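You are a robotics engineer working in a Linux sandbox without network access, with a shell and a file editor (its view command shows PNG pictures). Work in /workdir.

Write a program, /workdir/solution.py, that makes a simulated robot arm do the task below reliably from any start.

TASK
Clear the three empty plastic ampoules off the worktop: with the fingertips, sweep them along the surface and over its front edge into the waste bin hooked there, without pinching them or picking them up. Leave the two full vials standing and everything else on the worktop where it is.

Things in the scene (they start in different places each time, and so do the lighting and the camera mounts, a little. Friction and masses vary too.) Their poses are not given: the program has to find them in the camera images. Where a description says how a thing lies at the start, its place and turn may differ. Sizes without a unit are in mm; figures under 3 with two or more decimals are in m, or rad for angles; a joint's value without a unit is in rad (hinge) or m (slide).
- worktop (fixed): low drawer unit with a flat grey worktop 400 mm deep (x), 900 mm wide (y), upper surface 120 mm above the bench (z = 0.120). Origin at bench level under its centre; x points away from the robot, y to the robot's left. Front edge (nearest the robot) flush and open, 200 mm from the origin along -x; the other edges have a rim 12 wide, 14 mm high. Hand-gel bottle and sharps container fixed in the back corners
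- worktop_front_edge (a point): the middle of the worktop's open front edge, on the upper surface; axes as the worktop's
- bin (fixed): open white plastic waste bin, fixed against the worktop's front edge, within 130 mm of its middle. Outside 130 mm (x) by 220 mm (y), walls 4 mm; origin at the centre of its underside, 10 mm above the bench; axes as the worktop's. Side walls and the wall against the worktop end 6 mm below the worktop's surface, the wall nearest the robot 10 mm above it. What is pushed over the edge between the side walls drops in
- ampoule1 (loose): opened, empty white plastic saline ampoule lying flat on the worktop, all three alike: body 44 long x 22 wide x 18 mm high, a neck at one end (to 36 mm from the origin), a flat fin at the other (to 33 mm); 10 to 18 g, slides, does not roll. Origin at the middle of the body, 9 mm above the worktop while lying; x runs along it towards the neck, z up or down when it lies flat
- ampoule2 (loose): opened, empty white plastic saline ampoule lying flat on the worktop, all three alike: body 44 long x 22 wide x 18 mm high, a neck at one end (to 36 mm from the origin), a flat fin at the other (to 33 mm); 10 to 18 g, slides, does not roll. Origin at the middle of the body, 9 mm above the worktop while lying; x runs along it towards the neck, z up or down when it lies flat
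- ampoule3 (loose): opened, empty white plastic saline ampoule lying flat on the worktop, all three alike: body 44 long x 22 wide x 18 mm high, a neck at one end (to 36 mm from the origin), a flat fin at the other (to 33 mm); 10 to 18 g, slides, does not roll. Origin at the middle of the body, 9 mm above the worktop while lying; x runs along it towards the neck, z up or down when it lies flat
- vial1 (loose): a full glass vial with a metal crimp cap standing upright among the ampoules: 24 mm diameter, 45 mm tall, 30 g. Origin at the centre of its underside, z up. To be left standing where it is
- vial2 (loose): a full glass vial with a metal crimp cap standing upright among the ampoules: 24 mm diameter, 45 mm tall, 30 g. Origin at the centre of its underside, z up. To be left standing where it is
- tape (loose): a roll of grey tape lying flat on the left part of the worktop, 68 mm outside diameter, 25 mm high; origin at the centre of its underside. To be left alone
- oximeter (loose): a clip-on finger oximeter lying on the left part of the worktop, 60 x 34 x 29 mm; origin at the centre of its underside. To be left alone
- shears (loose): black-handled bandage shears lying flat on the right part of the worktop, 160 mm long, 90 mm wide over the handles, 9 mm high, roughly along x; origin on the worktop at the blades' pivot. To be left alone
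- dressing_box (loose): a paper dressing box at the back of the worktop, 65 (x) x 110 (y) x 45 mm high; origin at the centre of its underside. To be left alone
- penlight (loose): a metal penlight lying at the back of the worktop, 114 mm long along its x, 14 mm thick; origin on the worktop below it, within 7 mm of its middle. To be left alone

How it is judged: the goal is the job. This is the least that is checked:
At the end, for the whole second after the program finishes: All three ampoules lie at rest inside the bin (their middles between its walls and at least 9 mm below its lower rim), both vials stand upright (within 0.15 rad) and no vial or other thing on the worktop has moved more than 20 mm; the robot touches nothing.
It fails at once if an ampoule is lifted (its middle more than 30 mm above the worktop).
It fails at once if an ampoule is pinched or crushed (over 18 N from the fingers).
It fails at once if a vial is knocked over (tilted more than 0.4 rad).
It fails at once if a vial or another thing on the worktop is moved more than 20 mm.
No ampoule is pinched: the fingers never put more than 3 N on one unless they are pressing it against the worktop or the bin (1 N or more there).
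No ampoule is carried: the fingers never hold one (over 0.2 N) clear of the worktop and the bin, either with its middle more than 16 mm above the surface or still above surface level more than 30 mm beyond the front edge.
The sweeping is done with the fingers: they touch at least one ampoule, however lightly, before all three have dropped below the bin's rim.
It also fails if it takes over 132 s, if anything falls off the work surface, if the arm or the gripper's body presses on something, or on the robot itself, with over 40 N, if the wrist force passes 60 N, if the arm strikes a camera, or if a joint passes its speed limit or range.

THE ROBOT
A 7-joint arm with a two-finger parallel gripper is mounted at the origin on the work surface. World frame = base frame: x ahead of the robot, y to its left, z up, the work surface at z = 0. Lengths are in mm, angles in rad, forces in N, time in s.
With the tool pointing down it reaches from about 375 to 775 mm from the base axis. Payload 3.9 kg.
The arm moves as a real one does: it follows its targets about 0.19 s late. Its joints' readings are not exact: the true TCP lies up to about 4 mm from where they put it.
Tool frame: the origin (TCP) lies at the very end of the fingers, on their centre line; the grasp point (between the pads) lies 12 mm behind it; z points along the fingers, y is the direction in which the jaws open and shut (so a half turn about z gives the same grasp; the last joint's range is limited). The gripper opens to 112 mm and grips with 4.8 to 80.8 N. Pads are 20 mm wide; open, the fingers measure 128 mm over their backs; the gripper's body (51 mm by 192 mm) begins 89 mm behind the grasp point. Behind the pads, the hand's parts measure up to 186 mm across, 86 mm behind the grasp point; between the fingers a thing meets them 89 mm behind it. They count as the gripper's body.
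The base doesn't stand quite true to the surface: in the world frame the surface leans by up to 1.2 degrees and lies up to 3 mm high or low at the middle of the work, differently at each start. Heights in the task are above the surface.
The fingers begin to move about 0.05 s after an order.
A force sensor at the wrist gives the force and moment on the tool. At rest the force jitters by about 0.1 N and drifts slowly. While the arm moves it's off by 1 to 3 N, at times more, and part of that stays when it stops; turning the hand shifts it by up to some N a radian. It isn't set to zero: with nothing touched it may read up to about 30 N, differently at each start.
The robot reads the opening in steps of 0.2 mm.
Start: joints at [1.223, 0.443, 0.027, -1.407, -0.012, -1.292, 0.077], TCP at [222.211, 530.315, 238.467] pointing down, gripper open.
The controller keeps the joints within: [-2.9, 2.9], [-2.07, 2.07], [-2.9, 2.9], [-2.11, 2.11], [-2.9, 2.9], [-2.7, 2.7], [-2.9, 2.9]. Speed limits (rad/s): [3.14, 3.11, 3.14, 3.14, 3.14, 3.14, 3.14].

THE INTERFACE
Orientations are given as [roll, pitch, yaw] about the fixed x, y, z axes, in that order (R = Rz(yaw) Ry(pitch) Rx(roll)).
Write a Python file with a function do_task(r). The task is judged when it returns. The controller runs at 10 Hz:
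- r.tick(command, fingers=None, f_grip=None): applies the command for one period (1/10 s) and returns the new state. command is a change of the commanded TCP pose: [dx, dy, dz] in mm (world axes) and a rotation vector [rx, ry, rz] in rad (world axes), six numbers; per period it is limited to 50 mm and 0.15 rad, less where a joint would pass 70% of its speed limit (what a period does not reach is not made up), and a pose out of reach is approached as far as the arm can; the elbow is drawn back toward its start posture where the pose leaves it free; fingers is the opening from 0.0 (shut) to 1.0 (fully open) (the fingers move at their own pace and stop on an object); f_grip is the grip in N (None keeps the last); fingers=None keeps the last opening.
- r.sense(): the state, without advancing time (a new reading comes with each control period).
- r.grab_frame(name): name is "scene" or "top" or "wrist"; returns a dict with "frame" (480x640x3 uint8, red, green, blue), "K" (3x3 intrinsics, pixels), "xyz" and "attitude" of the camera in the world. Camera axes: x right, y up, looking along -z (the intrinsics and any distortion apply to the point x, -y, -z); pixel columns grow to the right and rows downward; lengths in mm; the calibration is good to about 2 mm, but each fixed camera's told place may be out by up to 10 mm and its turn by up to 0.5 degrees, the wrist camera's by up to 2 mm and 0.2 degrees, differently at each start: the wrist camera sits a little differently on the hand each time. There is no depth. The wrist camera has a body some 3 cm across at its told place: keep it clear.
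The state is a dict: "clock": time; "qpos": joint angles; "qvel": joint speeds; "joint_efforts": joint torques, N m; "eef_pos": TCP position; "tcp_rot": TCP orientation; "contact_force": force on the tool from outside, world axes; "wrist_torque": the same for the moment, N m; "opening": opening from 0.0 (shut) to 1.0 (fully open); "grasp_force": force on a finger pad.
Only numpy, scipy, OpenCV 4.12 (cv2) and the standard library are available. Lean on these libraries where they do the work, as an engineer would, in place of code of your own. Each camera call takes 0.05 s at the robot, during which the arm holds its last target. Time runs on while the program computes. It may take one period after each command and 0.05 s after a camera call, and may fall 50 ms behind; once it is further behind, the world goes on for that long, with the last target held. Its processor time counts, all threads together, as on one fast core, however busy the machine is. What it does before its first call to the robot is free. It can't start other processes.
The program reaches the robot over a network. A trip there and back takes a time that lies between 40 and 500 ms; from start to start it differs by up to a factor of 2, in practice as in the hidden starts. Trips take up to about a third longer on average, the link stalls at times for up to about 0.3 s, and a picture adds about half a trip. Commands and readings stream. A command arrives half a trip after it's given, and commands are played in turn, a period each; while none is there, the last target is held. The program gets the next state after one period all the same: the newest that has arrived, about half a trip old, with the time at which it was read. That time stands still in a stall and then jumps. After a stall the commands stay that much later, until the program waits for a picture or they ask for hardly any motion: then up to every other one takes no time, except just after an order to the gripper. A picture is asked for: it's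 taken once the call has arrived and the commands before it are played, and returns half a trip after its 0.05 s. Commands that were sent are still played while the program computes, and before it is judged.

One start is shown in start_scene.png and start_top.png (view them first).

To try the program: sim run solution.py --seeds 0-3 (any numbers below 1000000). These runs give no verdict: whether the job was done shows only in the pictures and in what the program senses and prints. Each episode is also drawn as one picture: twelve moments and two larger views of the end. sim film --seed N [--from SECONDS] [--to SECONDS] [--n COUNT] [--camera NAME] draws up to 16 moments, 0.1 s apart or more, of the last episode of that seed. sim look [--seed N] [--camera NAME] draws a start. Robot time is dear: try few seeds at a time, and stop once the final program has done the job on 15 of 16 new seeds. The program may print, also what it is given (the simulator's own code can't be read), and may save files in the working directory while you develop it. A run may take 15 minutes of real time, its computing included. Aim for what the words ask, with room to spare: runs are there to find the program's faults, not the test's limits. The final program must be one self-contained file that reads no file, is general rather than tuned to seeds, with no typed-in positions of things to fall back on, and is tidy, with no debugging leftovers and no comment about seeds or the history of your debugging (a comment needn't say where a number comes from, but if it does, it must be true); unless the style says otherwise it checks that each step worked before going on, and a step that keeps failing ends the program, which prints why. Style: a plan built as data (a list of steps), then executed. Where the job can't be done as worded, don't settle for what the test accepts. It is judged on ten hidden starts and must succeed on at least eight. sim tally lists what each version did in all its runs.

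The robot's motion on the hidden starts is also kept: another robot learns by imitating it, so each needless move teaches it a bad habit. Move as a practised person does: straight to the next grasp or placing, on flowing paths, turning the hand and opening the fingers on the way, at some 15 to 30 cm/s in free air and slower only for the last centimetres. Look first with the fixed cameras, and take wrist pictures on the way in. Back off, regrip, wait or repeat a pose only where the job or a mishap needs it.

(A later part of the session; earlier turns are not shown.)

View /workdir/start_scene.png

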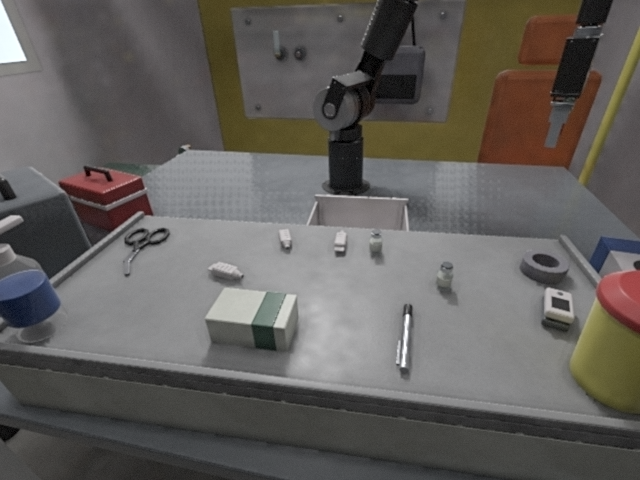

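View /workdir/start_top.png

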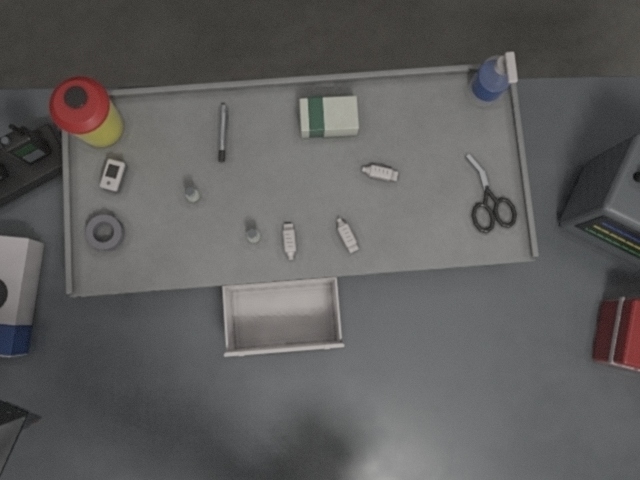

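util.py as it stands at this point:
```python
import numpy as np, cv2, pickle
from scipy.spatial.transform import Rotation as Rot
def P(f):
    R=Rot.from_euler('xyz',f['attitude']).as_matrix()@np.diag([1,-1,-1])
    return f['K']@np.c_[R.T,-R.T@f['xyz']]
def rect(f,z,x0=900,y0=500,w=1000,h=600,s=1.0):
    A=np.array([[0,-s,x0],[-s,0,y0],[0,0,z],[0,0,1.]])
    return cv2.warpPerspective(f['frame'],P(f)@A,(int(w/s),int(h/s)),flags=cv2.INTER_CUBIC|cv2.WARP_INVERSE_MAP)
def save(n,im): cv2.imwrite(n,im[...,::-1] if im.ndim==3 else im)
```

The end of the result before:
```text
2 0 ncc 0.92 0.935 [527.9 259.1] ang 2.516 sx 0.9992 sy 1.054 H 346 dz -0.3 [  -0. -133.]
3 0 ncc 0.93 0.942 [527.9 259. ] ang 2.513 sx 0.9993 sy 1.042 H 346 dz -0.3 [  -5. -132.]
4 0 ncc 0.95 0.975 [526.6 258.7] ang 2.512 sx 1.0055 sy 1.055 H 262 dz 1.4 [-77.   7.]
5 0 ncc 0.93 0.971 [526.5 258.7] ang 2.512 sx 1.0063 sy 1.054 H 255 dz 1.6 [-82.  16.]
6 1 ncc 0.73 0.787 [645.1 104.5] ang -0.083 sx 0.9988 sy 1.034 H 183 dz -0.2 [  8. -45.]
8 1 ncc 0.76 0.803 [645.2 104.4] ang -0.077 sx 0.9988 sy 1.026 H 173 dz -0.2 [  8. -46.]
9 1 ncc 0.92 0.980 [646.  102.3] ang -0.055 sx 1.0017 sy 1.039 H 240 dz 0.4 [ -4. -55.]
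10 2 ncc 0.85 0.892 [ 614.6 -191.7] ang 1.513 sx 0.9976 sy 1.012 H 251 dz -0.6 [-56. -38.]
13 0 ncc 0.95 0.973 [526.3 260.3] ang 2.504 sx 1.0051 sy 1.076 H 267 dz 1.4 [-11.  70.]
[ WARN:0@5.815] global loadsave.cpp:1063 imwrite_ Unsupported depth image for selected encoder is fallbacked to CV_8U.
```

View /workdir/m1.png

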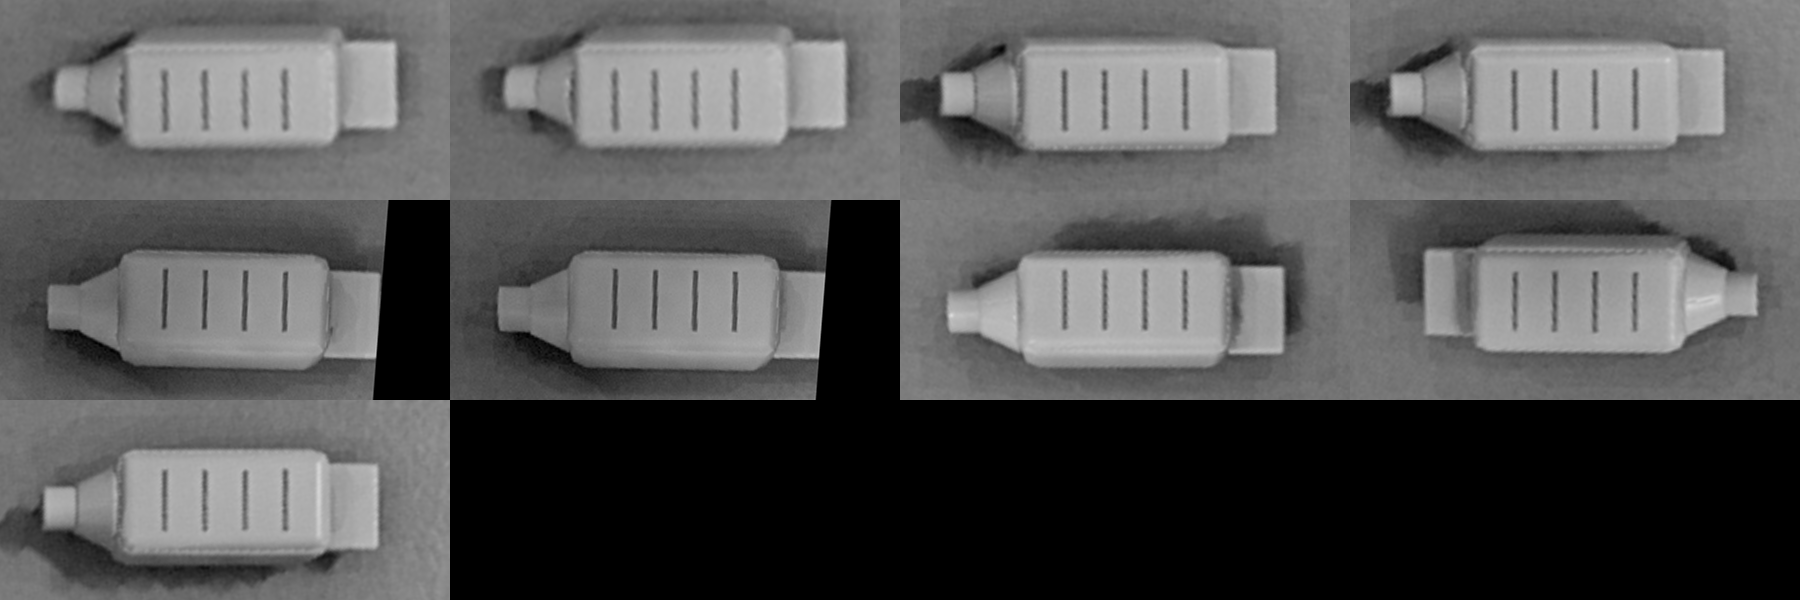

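```bash
cd /workdir; cat > percep.py <<'E'
import cv2
import numpy as np
from scipy import ndimage
from scipy.optimize import least_squares
from scipy.spatial.transform import Rotation

# ---------------------------------------------------------------- dimensions (mm, rad)
TOP_Z = 120.0                   # the worktop's nominal height
TOP_DEPTH, TOP_WIDTH = 400.0, 900.0
BIN_DEPTH, BIN_WIDTH, BIN_RIM = 130.0, 220.0, -6.0
BIN_OFFSET = 130.0              # the bin is at most this far from the edge's middle
AMPOULE_HEIGHT = 18.0
MARK_PITCH, MARK_LENGTH = 8.0, 12.0     # the four lines printed across an ampoule
VIAL_RADIUS, VIAL_HEIGHT = 12.0, 45.0
REACH = (380.0, 770.0)
CELL = 2.0                      # size of a map cell


class StepFailed(Exception):
    pass


# ---------------------------------------------------------------- geometry
def wrap(angle):
    return (angle + np.pi) % (2 * np.pi) - np.pi


def unit(angle):
    return np.stack([np.cos(angle), np.sin(angle)], axis=-1)


def turn(angle):
    return np.column_stack([unit(angle), unit(angle + np.pi / 2)])


def place(frame, point):
    """A point given in the planar frame (x, y, angle), in that frame's parent."""
    return np.asarray(frame[:2]) + np.asarray(point) @ turn(frame[2]).T


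class Grid:
    """A raster over x and y ranges of a planar frame: columns run along x, rows along y."""

    def __init__(self, xs, ys, cell, frame=(0.0, 0.0, 0.0)):
        self.corner, self.cell, self.frame = np.array([xs[0], ys[0]], float), cell, frame
        self.x, self.y = np.meshgrid(*(np.arange(a, b + cell / 2, cell) for a, b in (xs, ys)))

    def point(self, col_row):
        return self.corner + self.cell * np.asarray(col_row)

    def lookup(self, raster, points):
        index = np.rint((points - self.corner) / self.cell).astype(int)
        return raster[index[..., 1].clip(0, raster.shape[0] - 1), index[..., 0].clip(0, raster.shape[1] - 1)]

    def distance(self, point):
        return np.hypot(self.x - point[0], self.y - point[1])

    def local(self, pose):
        """The cells' coordinates along and across a pose."""
        (c, s), dx, dy = unit(pose[2]), self.x - pose[0], self.y - pose[1]
        return c * dx + s * dy, c * dy - s * dx


class View:
    """A picture and the camera that took it."""

    def __init__(self, shot):
        self.rgb, self.centre = shot["frame"], np.asarray(shot["xyz"], float)
        self.grey = cv2.cvtColor(self.rgb, cv2.COLOR_RGB2GRAY).astype(np.float32)
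        axes = Rotation.from_euler("xyz", shot["attitude"]).as_matrix() * [1, -1, -1]
        self.projection = shot["K"] @ np.column_stack([axes.T, -axes.T @ self.centre])

    def rectify(self, grid, z, image=None):
        """The picture as it falls on a grid lying level at height z."""
        to_world = np.zeros((4, 3))
        to_world[:2, :2] = turn(grid.frame[2]) * grid.cell
        to_world[:, 2] = *place(grid.frame, grid.corner), z, 1
        return cv2.warpPerspective(self.grey if image is None else image, self.projection @ to_world,
                                   grid.x.shape[::-1], flags=cv2.INTER_CUBIC | cv2.WARP_INVERSE_MAP,
                                   borderMode=cv2.BORDER_REPLICATE)


# ---------------------------------------------------------------- vision
def blur(image, sigma):
    return cv2.GaussianBlur(image, (0, 0), sigma)


def disc(radius):
    return cv2.getStructuringElement(cv2.MORPH_ELLIPSE, (2 * round(radius / CELL) + 1,) * 2)


def contrast(grey):
    """Log brightness of a map-scale raster relative to the bare worktop round about."""
    ground = cv2.medianBlur(grey.clip(0, 255).astype(np.uint8), 45).astype(np.float32)
    return np.log(np.maximum(grey, 5) / np.maximum(blur(ground, 4), 5))


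def blobs(mask):
    labels, count = ndimage.label(mask, np.ones((3, 3)))
    return [labels == k for k in range(1, count + 1)]


def spot_bin(view):
    """Rough frame of the bin: origin at the middle of its wall against the worktop, x into the worktop."""
    outline = Grid((-BIN_DEPTH - 10, 10), (-BIN_WIDTH / 2 - 10, BIN_WIDTH / 2 + 10), CELL)
    outside = np.maximum(abs(outline.x + BIN_DEPTH / 2) - BIN_DEPTH / 2, abs(outline.y) - BIN_WIDTH / 2)
    wall, beyond = (outside > -5) & (outside < 0), (outside > 2) & (outside < 7)
    template = (wall / wall.sum() - beyond / beyond.sum()).astype(np.float32)
    found = []
    for angle in np.linspace(-0.18, 0.18, 13):
        grid = Grid((REACH[0] - 200, REACH[1]), (-TOP_WIDTH / 2, TOP_WIDTH / 2), CELL, (0, 0, angle))
        image = np.log(np.maximum(view.rectify(grid, TOP_Z + BIN_RIM), 5))
        _, score, _, at = cv2.minMaxLoc(cv2.matchTemplate(image, template, cv2.TM_CCORR))
        found.append((score, *place(grid.frame, grid.point(at) - outline.corner), angle))
    score, *frame = max(found)
    if score < 0.12:
        raise StepFailed("the top camera shows no bin")
    return np.array(frame)


def white_edge(view, z, frame, slack, half_length):
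    """Line where a white wall on the frame's -x side ends, near the frame's y axis: (point, normal angle)."""
    grid = Grid((-slack, slack), (-half_length, half_length), 0.5, frame)
    fall = -np.gradient(cv2.GaussianBlur(np.log(np.maximum(view.rectify(grid, z), 5)), (0, 0), 1.5, sigmaY=6), axis=1)
    fall, along = fall[::8], grid.y[::8, 0]
    cols = fall[:, 1:-1].argmax(axis=1) + 1
    a, b, c = (fall[np.arange(len(fall)), cols + k] for k in (-1, 0, 1))
    across = grid.x[0, cols] + grid.cell * (0.5 * (a - c) / np.minimum(a - 2 * b + c, -1e-6)).clip(-1, 1)
    slope, offset = siegelslopes(across, along)
    good = abs(across - offset - slope * along) < 1.0
    if good.mean() < 0.5:
        raise StepFailed("a wall of the bin is not clear in the picture")
    slope, offset = np.polyfit(along[good], across[good], 1)
    return place(frame, (offset, 0)), frame[2] - np.arctan(slope)


def measure_bin(view, frame, z, slack):
    """The bin's frame, and a point on the outer edge of each side wall, for a worktop at height z."""
    edge, angle = white_edge(view, z, frame, slack, 80)
    sides = []
    for sign in (1, -1):
        guess = (*place((*edge, angle), (-45, sign * BIN_WIDTH / 2)), angle + sign * np.pi / 2)
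        sides.append(white_edge(view, z + BIN_RIM, guess, slack, 32)[0])
    left = unit(angle + np.pi / 2)
    return np.array([*(edge + left * (left @ (np.mean(sides, axis=0) - edge))), angle]), np.array(sides)


def ampoule_shape(along, across):
    """Signed distance to an ampoule's outline, roughly, with its neck towards +along."""
    half_width = np.interp(along, [-23, -22, 21, 22, 30], [8.5, 11, 11, 9, 4.3])
    return np.maximum(abs(across) - half_width, abs(along - 1.5) - 34.5)


def spot_ampoules(grid, level, on_top):
    """Poses of the white blobs that have an ampoule's size."""
    found = []
    white = cv2.morphologyEx(((blur(level, 0.8) > 0.14) & on_top).astype(np.uint8), cv2.MORPH_OPEN, disc(2))
    for blob in blobs(white):
        points = np.column_stack([grid.x[blob], grid.y[blob]])
        if not 700 < len(points) * CELL ** 2 < 2000:
            continue
        (middle,), (axis, _) = cv2.PCACompute(points, None)
        angle = np.arctan2(axis[1], axis[0])
        near = grid.distance(middle) < 45
        for neck in (angle, angle + np.pi):
            pose = np.array([*(middle + 1.0 * unit(neck)), neck])
            model = np.clip(0.5 - ampoule_shape(*grid.local(pose))[near] / 4, 0, 1)
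            found.append((np.corrcoef(model, level[near].clip(0, 0.4))[0, 1], pose))
        found.pop(-1 if found[-1][0] < found[-2][0] else -2)
    return sorted(found, key=lambda f: -f[0])
from scipy.stats import siegelslopes
E
cat > t2.py <<'E'
from util import *
from percep import *
import time
g0=pickle.load(open('data/g000.pkl','rb'))['top']
def shot(s):
    f=dict(g0); f['frame']=cv2.imread('looks/top_%d.png'%s)[...,::-1].copy(); f['xyz']=np.array([430,20,1240.]); f['attitude']=np.array([.15,0,-np.pi/2]); return f
if __name__=='__main__':
  L=[];G=[]
  for s in range(60):
    v=View(shot(s)); t=time.time()
    fr=spot_bin(v); fr2,sides=measure_bin(v,fr,120,8)
    grid=Grid((-40,400),(-580,580),CELL,fr2)
    grey=v.rectify(grid,129); lev=contrast(grey)
    a=spot_ampoules(grid,lev,grid.x>4)
    print(s,fr.round(2),(fr2-fr).round(2),np.linalg.norm(sides[0]-sides[1]).round(1),[round(x[0],2) for x in a],round(time.time()-t,2))
    L.append(np.rot90(np.clip(128+lev*300,0,255)[::-1],1)[:,60:-60].astype('u1'))
  cv2.imwrite('m1.png',np.vstack([np.hstack(L[i:i+4]) for i in range(28,60,4)]))
E
python3 t2.py
```

View /workdir/m1.png

```text
0 [ 4.4872e+02  1.6539e+02 -6.0000e-02] [4.1  1.3  0.01] 225.7 [np.float64(0.96), np.float64(0.93), np.float64(0.91), np.float64(0.83), np.float64(0.71), np.float64(0.69), np.float64(0.68), np.float64(0.66), np.float64(0.4), np.float64(0.36), np.float64(0.32), np.float64(0.26), np.float64(0.25)] 0.61
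1 [ 4.8098e+02 -3.5220e+01  6.0000e-02] [0.67 0.92 0.01] 219.1 [np.float64(0.97), np.float64(0.97), np.float64(0.96), np.float64(0.85), np.float64(0.69), np.float64(0.66), np.float64(0.64), np.float64(0.39), np.float64(0.38)] 0.4
2 [ 4.6389e+02  8.4330e+01 -6.0000e-02] [ 2.35 -1.73 -0.  ] 220.7 [np.float64(0.96), np.float64(0.95), np.float64(0.89), np.float64(0.84), np.float64(0.78), np.float64(0.71), np.float64(0.69), np.float64(0.63), np.float64(0.61), np.float64(0.35)] 0.36
3 [510.  -2.   0.] [ 1.39 -0.88 -0.01] 220.8 [np.float64(0.94), np.float64(0.93), np.float64(0.92), np.float64(0.86), np.float64(0.79), np.float64(0.76), np.float64(0.76), np.float64(0.71), np.float64(0.7), np.float64(0.66), np.float64(0.62), np.float64(0.61), np.float64(0.58), np.float64(0.41), np.float64(0.14)] 0.46
4 [ 4.6021e+02 -4.3670e+01 -6.0000e-02] [ 0.67 -0.17 -0.01] 219.7 [np.float64(0.95), np.float64(0.95), np.float64(0.94), np.float64(0.81), np.float64(0.78), np.float64(0.48), np.float64(0.43)] 0.32
5 [512. -32.   0.] [ 2.   -0.89 -0.02] 221.6 [np.float64(0.97), np.float64(0.97), np.float64(0.96), np.float64(0.88), np.float64(0.8), np.float64(0.75), np.float64(0.74), np.float64(0.7), np.float64(0.6), np.float64(0.6), np.float64(0.36), np.float64(0.33)] 0.49
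6 [ 4.7964e+02  4.7630e+01 -3.0000e-02] [1.16 0.2  0.  ] 221.4 [np.float64(0.95), np.float64(0.9), np.float64(0.9), np.float64(0.82), np.float64(0.76), np.float64(0.68), np.float64(0.66), np.float64(0.66), np.float64(0.62), np.float64(0.57), np.float64(0.35), np.float64(0.25)] 0.39
7 [ 4.7727e+02  7.3510e+01 -6.0000e-02] [ 3.54 -0.27  0.  ] 224.2 [np.float64(0.94), np.float64(0.93), np.float64(0.91), np.float64(0.81), np.float64(0.81), np.float64(0.61), np.float64(0.6), np.float64(0.58), np.float64(0.43)] 0.31
8 [480. -10.   0.] [1.84 1.98 0.01] 221.1 [np.float64(0.96), np.float64(0.96), np.float64(0.93), np.float64(0.83), np.float64(0.82), np.float64(0.67), np.float64(0.66), np.float64(0.65), np.float64(0.64), np.float64(0.56), np.float64(0.42)] 0.36
9 [4.8021e+02 1.1099e+02 6.0000e-02] [ 0.22 -1.91 -0.  ] 219.4 [np.float64(0.95), np.float64(0.94), np.float64(0.92), np.float64(0.89), np.float64(0.69), np.float64(0.61), np.float64(0.47), np.float64(0.42), np.float64(0.36)] 0.3
10 [ 4.8117e+02 -9.5020e+01 -6.0000e-02] [ 1.01 -0.73 -0.01] 217.7 [np.float64(0.95), np.float64(0.94), np.float64(0.93), np.float64(0.85), np.float64(0.66), np.float64(0.61), np.float64(0.44), np.float64(0.16)] 0.27
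11 [ 4.5044e+02  1.2722e+02 -6.0000e-02] [0.41 2.13 0.01] 219.1 [np.float64(0.93), np.float64(0.93), np.float64(0.88), np.float64(0.78), np.float64(0.74), np.float64(0.68), np.float64(0.55), np.float64(0.45)] 0.29
12 [ 4.363e+02 -6.312e+01 -3.000e-02] [ 2.48  0.57 -0.02] 220.9 [np.float64(0.96), np.float64(0.87), np.float64(0.85), np.float64(0.81), np.float64(0.8), np.float64(0.79), np.float64(0.73), np.float64(0.7), np.float64(0.51), np.float64(0.43), np.float64(0.42)] 0.35
13 [ 4.7575e+02  1.1778e+02 -3.0000e-02] [0.59 0.11 0.01] 219.1 [np.float64(0.94), np.float64(0.93), np.float64(0.87), np.float64(0.86), np.float64(0.72), np.float64(0.7), np.float64(0.48)] 0.33
14 [ 5.1043e+02 -6.6900e+00  3.0000e-02] [ 1.7   0.62 -0.01] 222.2 [np.float64(0.94), np.float64(0.92), np.float64(0.91), np.float64(0.83), np.float64(0.81), np.float64(0.79), np.float64(0.75), np.float64(0.72), np.float64(0.56), np.float64(0.49), np.float64(0.44), np.float64(0.28), np.float64(0.14)] 0.51
15 [ 4.9291e+02 -9.9740e+01 -6.0000e-02] [ 0.17 -1.06 -0.01] 219.9 [np.float64(0.94), np.float64(0.93), np.float64(0.93), np.float64(0.76), np.float64(0.76), np.float64(0.76), np.float64(0.7), np.float64(0.65), np.float64(0.57), np.float64(0.51), np.float64(0.45), np.float64(0.25)] 0.49
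16 [ 450. -136.    0.] [3.08 0.93 0.  ] 222.0 [np.float64(0.93), np.float64(0.88), np.float64(0.88), np.float64(0.81), np.float64(0.78), np.float64(0.59), np.float64(0.45), np.float64(0.43)] 0.36
17 [ 4.7623e+02 -6.6310e+01 -3.0000e-02] [ 2.51 -1.98 -0.  ] 221.6 [np.float64(0.96), np.float64(0.92), np.float64(0.92), np.float64(0.88), np.float64(0.67), np.float64(0.51), np.float64(0.43)] 0.32
18 [ 5.0445e+02  2.6770e+01 -9.0000e-02] [0.99 1.71 0.02] 218.6 [np.float64(0.97), np.float64(0.97), np.float64(0.95), np.float64(0.81), np.float64(0.75), np.float64(0.72), np.float64(0.7), np.float64(0.63), np.float64(0.5), np.float64(0.36)] 0.42
19 [ 4.4732e+02  7.5310e+01 -6.0000e-02] [1.67 1.12 0.01] 220.1 [np.float64(0.97), np.float64(0.95), np.float64(0.93), np.float64(0.82), np.float64(0.78), np.float64(0.77), np.float64(0.71), np.float64(0.66), np.float64(0.65), np.float64(0.63), np.float64(0.54), np.float64(0.39), np.float64(0.34)] 0.49
20 [496. -90.   0.] [0.11 0.77 0.  ] 219.2 [np.float64(0.97), np.float64(0.96), np.float64(0.95), np.float64(0.88), np.float64(0.83), np.float64(0.63), np.float64(0.41)] 0.32
21 [ 4.6755e+02  1.7806e+02 -3.0000e-02] [ 2.63  0.16 -0.  ] 225.3 [np.float64(0.92), np.float64(0.85), np.float64(0.82), np.float64(0.82), np.float64(0.7), np.float64(0.64), np.float64(0.57), np.float64(0.33)] 0.34
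22 [4.6255e+02 1.2193e+02 3.0000e-02] [ 3.01 -0.99 -0.01] 225.9 [np.float64(0.98), np.float64(0.97), np.float64(0.95), np.float64(0.86), np.float64(0.8), np.float64(0.73), np.float64(0.7), np.float64(0.63), np.float64(0.62), np.float64(0.56), np.float64(0.54), np.float64(0.51), np.float64(0.22)] 0.48
23 [ 5.0067e+02  9.6150e+01 -6.0000e-02] [ 0.61 -0.98 -0.01] 219.2 [np.float64(0.94), np.float64(0.88), np.float64(0.87), np.float64(0.8), np.float64(0.76), np.float64(0.74), np.float64(0.61), np.float64(0.59), np.float64(0.57), np.float64(0.55), np.float64(0.49), np.float64(0.46), np.float64(0.35)] 0.46
24 [ 4.6887e+02  2.1950e+01 -3.0000e-02] [2.42 0.55 0.01] 221.4 [np.float64(0.98), np.float64(0.96), np.float64(0.95), np.float64(0.9), np.float64(0.77), np.float64(0.69), np.float64(0.67), np.float64(0.64), np.float64(0.48), np.float64(0.35)] 0.3
25 [ 524. -112.    0.] [0.41 1.08 0.01] 219.1 [np.float64(0.86), np.float64(0.85), np.float64(0.85), np.float64(0.76), np.float64(0.63), np.float64(0.54), np.float64(0.53), np.float64(0.48), np.float64(0.44), np.float64(0.32)] 0.33
26 [498. -16.   0.] [-0.09  1.27  0.  ] 217.6 [np.float64(0.97), np.float64(0.96), np.float64(0.96), np.float64(0.86), np.float64(0.69), np.float64(0.68), np.float64(0.64), np.float64(0.57), np.float64(0.5), np.float64(0.49), np.float64(0.36)] 0.39
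27 [ 5.0719e+02  9.8830e+01 -3.0000e-02] [ 1.59 -1.27 -0.01] 220.3 [np.float64(0.94), np.float64(0.94), np.float64(0.94), np.float64(0.86), np.float64(0.78), np.float64(0.72), np.float64(0.72), np.float64(0.7), np.float64(0.64), np.float64(0.56), np.float64(0.54), np.float64(0.4), np.float64(0.37), np.float64(0.36)] 0.52
28 [ 4.8493e+02  9.2000e-01 -6.0000e-02] [ 0.66 -1.41 -0.  ] 219.9 [np.float64(0.93), np.float64(0.93), np.float64(0.85), np.float64(0.8), np.float64(0.77), np.float64(0.73), np.float64(0.71), np.float64(0.67), np.float64(0.55), np.float64(0.51), np.float64(0.35), np.float64(0.25), np.float64(0.11)] 0.52
29 [ 454. -136.    0.] [ 3.04 -0.04 -0.01] 226.2 [np.float64(0.97), np.float64(0.96), np.float64(0.88), np.float64(0.85), np.float64(0.81), np.float64(0.73), np.float64(0.69), np.float64(0.68), np.float64(0.65), np.float64(0.48)] 0.42
30 [4.4192e+02 1.1471e+02 6.0000e-02] [ 3.1  -0.69 -0.02] 222.8 [np.float64(0.96), np.float64(0.96), np.float64(0.93), np.float64(0.84), np.float64(0.82), np.float64(0.75), np.float64(0.72), np.float64(0.68), np.float64(0.59), np.float64(0.59), np.float64(0.57), np.float64(0.44), np.float64(0.37)] 0.49
31 [ 4.6515e+02 -1.0200e+02 -3.0000e-02] [0.56 1.52 0.01] 218.8 [np.float64(0.97), np.float64(0.95), np.float64(0.94), np.float64(0.84), np.float64(0.8), np.float64(0.38), np.float64(0.04)] 0.35
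32 [470. 128.   0.] [ 1.92 -1.43  0.  ] 222.7 [np.float64(0.89), np.float64(0.87), np.float64(0.86), np.float64(0.83), np.float64(0.81), np.float64(0.48), np.float64(0.32), np.float64(0.22)] 0.37
33 [ 5.0928e+02 -6.0650e+01 -6.0000e-02] [ 4.18 -0.98  0.01] 225.7 [np.float64(0.98), np.float64(0.97), np.float64(0.96), np.float64(0.86), np.float64(0.79), np.float64(0.69), np.float64(0.67), np.float64(0.6), np.float64(0.51), np.float64(0.34)] 0.4
34 [512.  66.   0.] [ 1.46  0.03 -0.  ] 219.1 [np.float64(0.93), np.float64(0.93), np.float64(0.9), np.float64(0.79), np.float64(0.76), np.float64(0.72), np.float64(0.55), np.float64(0.51), np.float64(0.5), np.float64(0.49), np.float64(0.42), np.float64(0.39), np.float64(0.38)] 0.46
35 [ 4.5635e+02 -1.5892e+02  6.0000e-02] [ 4.   -0.53  0.01] 224.7 [np.float64(0.97), np.float64(0.95), np.float64(0.95), np.float64(0.82), np.float64(0.81), np.float64(0.75), np.float64(0.58), np.float64(0.37)] 0.37
36 [ 4.6013e+02  6.4230e+01 -3.0000e-02] [3.1  0.18 0.01] 223.5 [np.float64(0.96), np.float64(0.95), np.float64(0.89), np.float64(0.78), np.float64(0.74), np.float64(0.73), np.float64(0.68), np.float64(0.67), np.float64(0.63), np.float64(0.63), np.float64(0.56), np.float64(0.5), np.float64(0.33)] 0.51
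37 [ 4.9268e+02 -1.5230e+01  3.0000e-02] [ 2.08 -0.59  0.01] 224.1 [np.float64(0.97), np.float64(0.96), np.float64(0.96), np.float64(0.91), np.float64(0.75), np.float64(0.72), np.float64(0.7), np.float64(0.64), np.float64(0.43), np.float64(0.37), np.float64(0.33)] 0.39
38 [532. -90.   0.] [ 2.21 -0.86 -0.  ] 221.5 [np.float64(0.96), np.float64(0.93), np.float64(0.93), np.float64(0.83), np.float64(0.79), np.float64(0.76)] 0.31
39 [456.  74.   0.] [ 1.16 -1.11 -0.01] 219.3 [np.float64(0.95), np.float64(0.94), np.float64(0.87), np.float64(0.81), np.float64(0.8), np.float64(0.77), np.float64(0.72), np.float64(0.68), np.float64(0.66), np.float64(0.53), np.float64(0.49), np.float64(0.45), np.float64(0.4)] 0.53
40 [ 4.9780e+02  1.4842e+02 -6.0000e-02] [1.08 0.8  0.02] 220.2 [np.float64(0.95), np.float64(0.94), np.float64(0.84), np.float64(0.82), np.float64(0.73), np.float64(0.68), np.float64(0.61), np.float64(0.5), np.float64(0.41)] 0.35
41 [ 4.868e+02 -1.941e+01  3.000e-02] [3.52 1.64 0.01] 225.4 [np.float64(0.94), np.float64(0.88), np.float64(0.87), np.float64(0.81), np.float64(0.73), np.float64(0.61), np.float64(0.6), np.float64(0.45), np.float64(0.42), np.float64(0.31)] 0.45
42 [506. 130.   0.] [ 2.96  0.56 -0.  ] 224.3 [np.float64(0.93), np.float64(0.86), np.float64(0.82), np.float64(0.78), np.float64(0.78), np.float64(0.71), np.float64(0.69), np.float64(0.59), np.float64(0.42), np.float64(0.37)] 0.5
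43 [ 4.6831e+02 -6.9980e+01  3.0000e-02] [ 3.81 -0.31 -0.  ] 224.9 [np.float64(0.98), np.float64(0.97), np.float64(0.96), np.float64(0.87), np.float64(0.69), np.float64(0.68), np.float64(0.57), np.float64(0.35)] 0.36
44 [4.721e+02 6.469e+01 9.000e-02] [ 1.35 -1.79 -0.  ] 220.9 [np.float64(0.9), np.float64(0.9), np.float64(0.89), np.float64(0.87), np.float64(0.87), np.float64(0.81), np.float64(0.69), np.float64(0.69), np.float64(0.67), np.float64(0.45)] 0.37
45 [4.8082e+02 4.6440e+01 3.0000e-02] [ 1.7  -0.52  0.01] 223.5 [np.float64(0.96), np.float64(0.96), np.float64(0.95), np.float64(0.85), np.float64(0.82), np.float64(0.62), np.float64(0.51), np.float64(0.51), np.float64(0.34), np.float64(0.2)] 0.42
46 [ 5.1245e+02 -1.4069e+02  3.0000e-02] [ 0.62 -1.73 -0.  ] 219.4 [np.float64(0.95), np.float64(0.94), np.float64(0.88), np.float64(0.87), np.float64(0.82), np.float64(0.79), np.float64(0.72), np.float64(0.33), np.float64(0.02)] 0.43
47 [ 4.7918e+02 -3.4390e+01 -3.0000e-02] [ 3.98 -0.45  0.01] 224.3 [np.float64(0.95), np.float64(0.95), np.float64(0.89), np.float64(0.86), np.float64(0.77), np.float64(0.67), np.float64(0.66), np.float64(0.58), np.float64(0.49), np.float64(0.26)] 0.45
48 [500.  88.   0.] [ 3.1  -0.09 -0.  ] 223.7 [np.float64(0.97), np.float64(0.95), np.float64(0.95), np.float64(0.84), np.float64(0.82), np.float64(0.75), np.float64(0.67), np.float64(0.63), np.float64(0.32), np.float64(0.32)] 0.48
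49 [ 4.9562e+02 -1.1318e+02  3.0000e-02] [ 2.25 -0.13  0.  ] 223.4 [np.float64(0.96), np.float64(0.96), np.float64(0.86), np.float64(0.84), np.float64(0.82), np.float64(0.8), np.float64(0.72), np.float64(0.71), np.float64(0.7), np.float64(0.69), np.float64(0.61), np.float64(0.5), np.float64(0.33), np.float64(0.27)] 0.6
50 [4.9099e+02 3.1500e+01 6.0000e-02] [ 3.65  0.81 -0.  ] 225.2 [np.float64(0.9), np.float64(0.89), np.float64(0.88), np.float64(0.84), np.float64(0.83), np.float64(0.8), np.float64(0.76), np.float64(0.54), np.float64(0.41)] 0.46
51 [ 4.7363e+02 -2.0440e+01 -6.0000e-02] [1.81 0.62 0.01] 219.4 [np.float64(0.96), np.float64(0.95), np.float64(0.89), np.float64(0.86), np.float64(0.73), np.float64(0.64), np.float64(0.6), np.float64(0.41), np.float64(0.39)] 0.4
52 [ 4.5114e+02  1.6454e+02 -3.0000e-02] [ 2.73 -1.38 -0.02] 222.8 [np.float64(0.9), np.float64(0.85), np.float64(0.84), np.float64(0.83), np.float64(0.79), np.float64(0.78), np.float64(0.73), np.float64(0.6), np.float64(0.55), np.float64(0.52), np.float64(0.44), np.float64(0.34)] 0.54
53 [4.576e+02 4.732e+01 9.000e-02] [ 2.78  0.72 -0.01] 222.5 [np.float64(0.97), np.float64(0.96), np.float64(0.95), np.float64(0.87), np.float64(0.82), np.float64(0.78), np.float64(0.7), np.float64(0.68), np.float64(0.68), np.float64(0.66), np.float64(0.59), np.float64(0.57), np.float64(0.47), np.float64(0.45), np.float64(0.41), np.float64(0.29)] 0.69
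54 [4.4938e+02 2.7490e+01 3.0000e-02] [ 2.59 -1.23 -0.01] 219.9 [np.float64(0.94), np.float64(0.94), np.float64(0.87), np.float64(0.85), np.float64(0.83), np.float64(0.76), np.float64(0.74), np.float64(0.55), np.float64(0.54), np.float64(0.42), np.float64(0.39)] 0.5
55 [ 5.1387e+02  5.4610e+01 -3.0000e-02] [-0.38 -1.71 -0.01] 217.8 [np.float64(0.94), np.float64(0.92), np.float64(0.9), np.float64(0.89), np.float64(0.72), np.float64(0.7), np.float64(0.52), np.float64(0.45), np.float64(0.42)] 0.43
56 [ 5.146e+02 -6.125e+01  6.000e-02] [ 0.36 -1.64 -0.01] 218.9 [np.float64(0.98), np.float64(0.96), np.float64(0.93), np.float64(0.86), np.float64(0.81), np.float64(0.73), np.float64(0.65), np.float64(0.65), np.float64(0.37), np.float64(0.1)] 0.48
57 [498. -56.   0.] [ 2.59 -0.79 -0.01] 222.0 [np.float64(0.94), np.float64(0.94), np.float64(0.94), np.float64(0.81), np.float64(0.58), np.float64(0.57), np.float64(0.53), np.float64(0.37)] 0.31
58 [ 4.4687e+02 -9.8970e+01 -6.0000e-02] [3.07 0.69 0.01] 221.5 [np.float64(0.94), np.float64(0.91), np.float64(0.89), np.float64(0.8), np.float64(0.8), np.float64(0.58), np.float64(0.54), np.float64(0.42)] 0.32
59 [ 4.850e+02 -4.057e+01 -3.000e-02] [ 3.22 -0.21 -0.  ] 224.7 [np.float64(0.95), np.float64(0.95), np.float64(0.94), np.float64(0.86), np.float64(0.81), np.float64(0.78), np.float64(0.73), np.float64(0.7), np.float64(0.67), np.float64(0.66), np.float64(0.6), np.float64(0.33)] 0.43
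```

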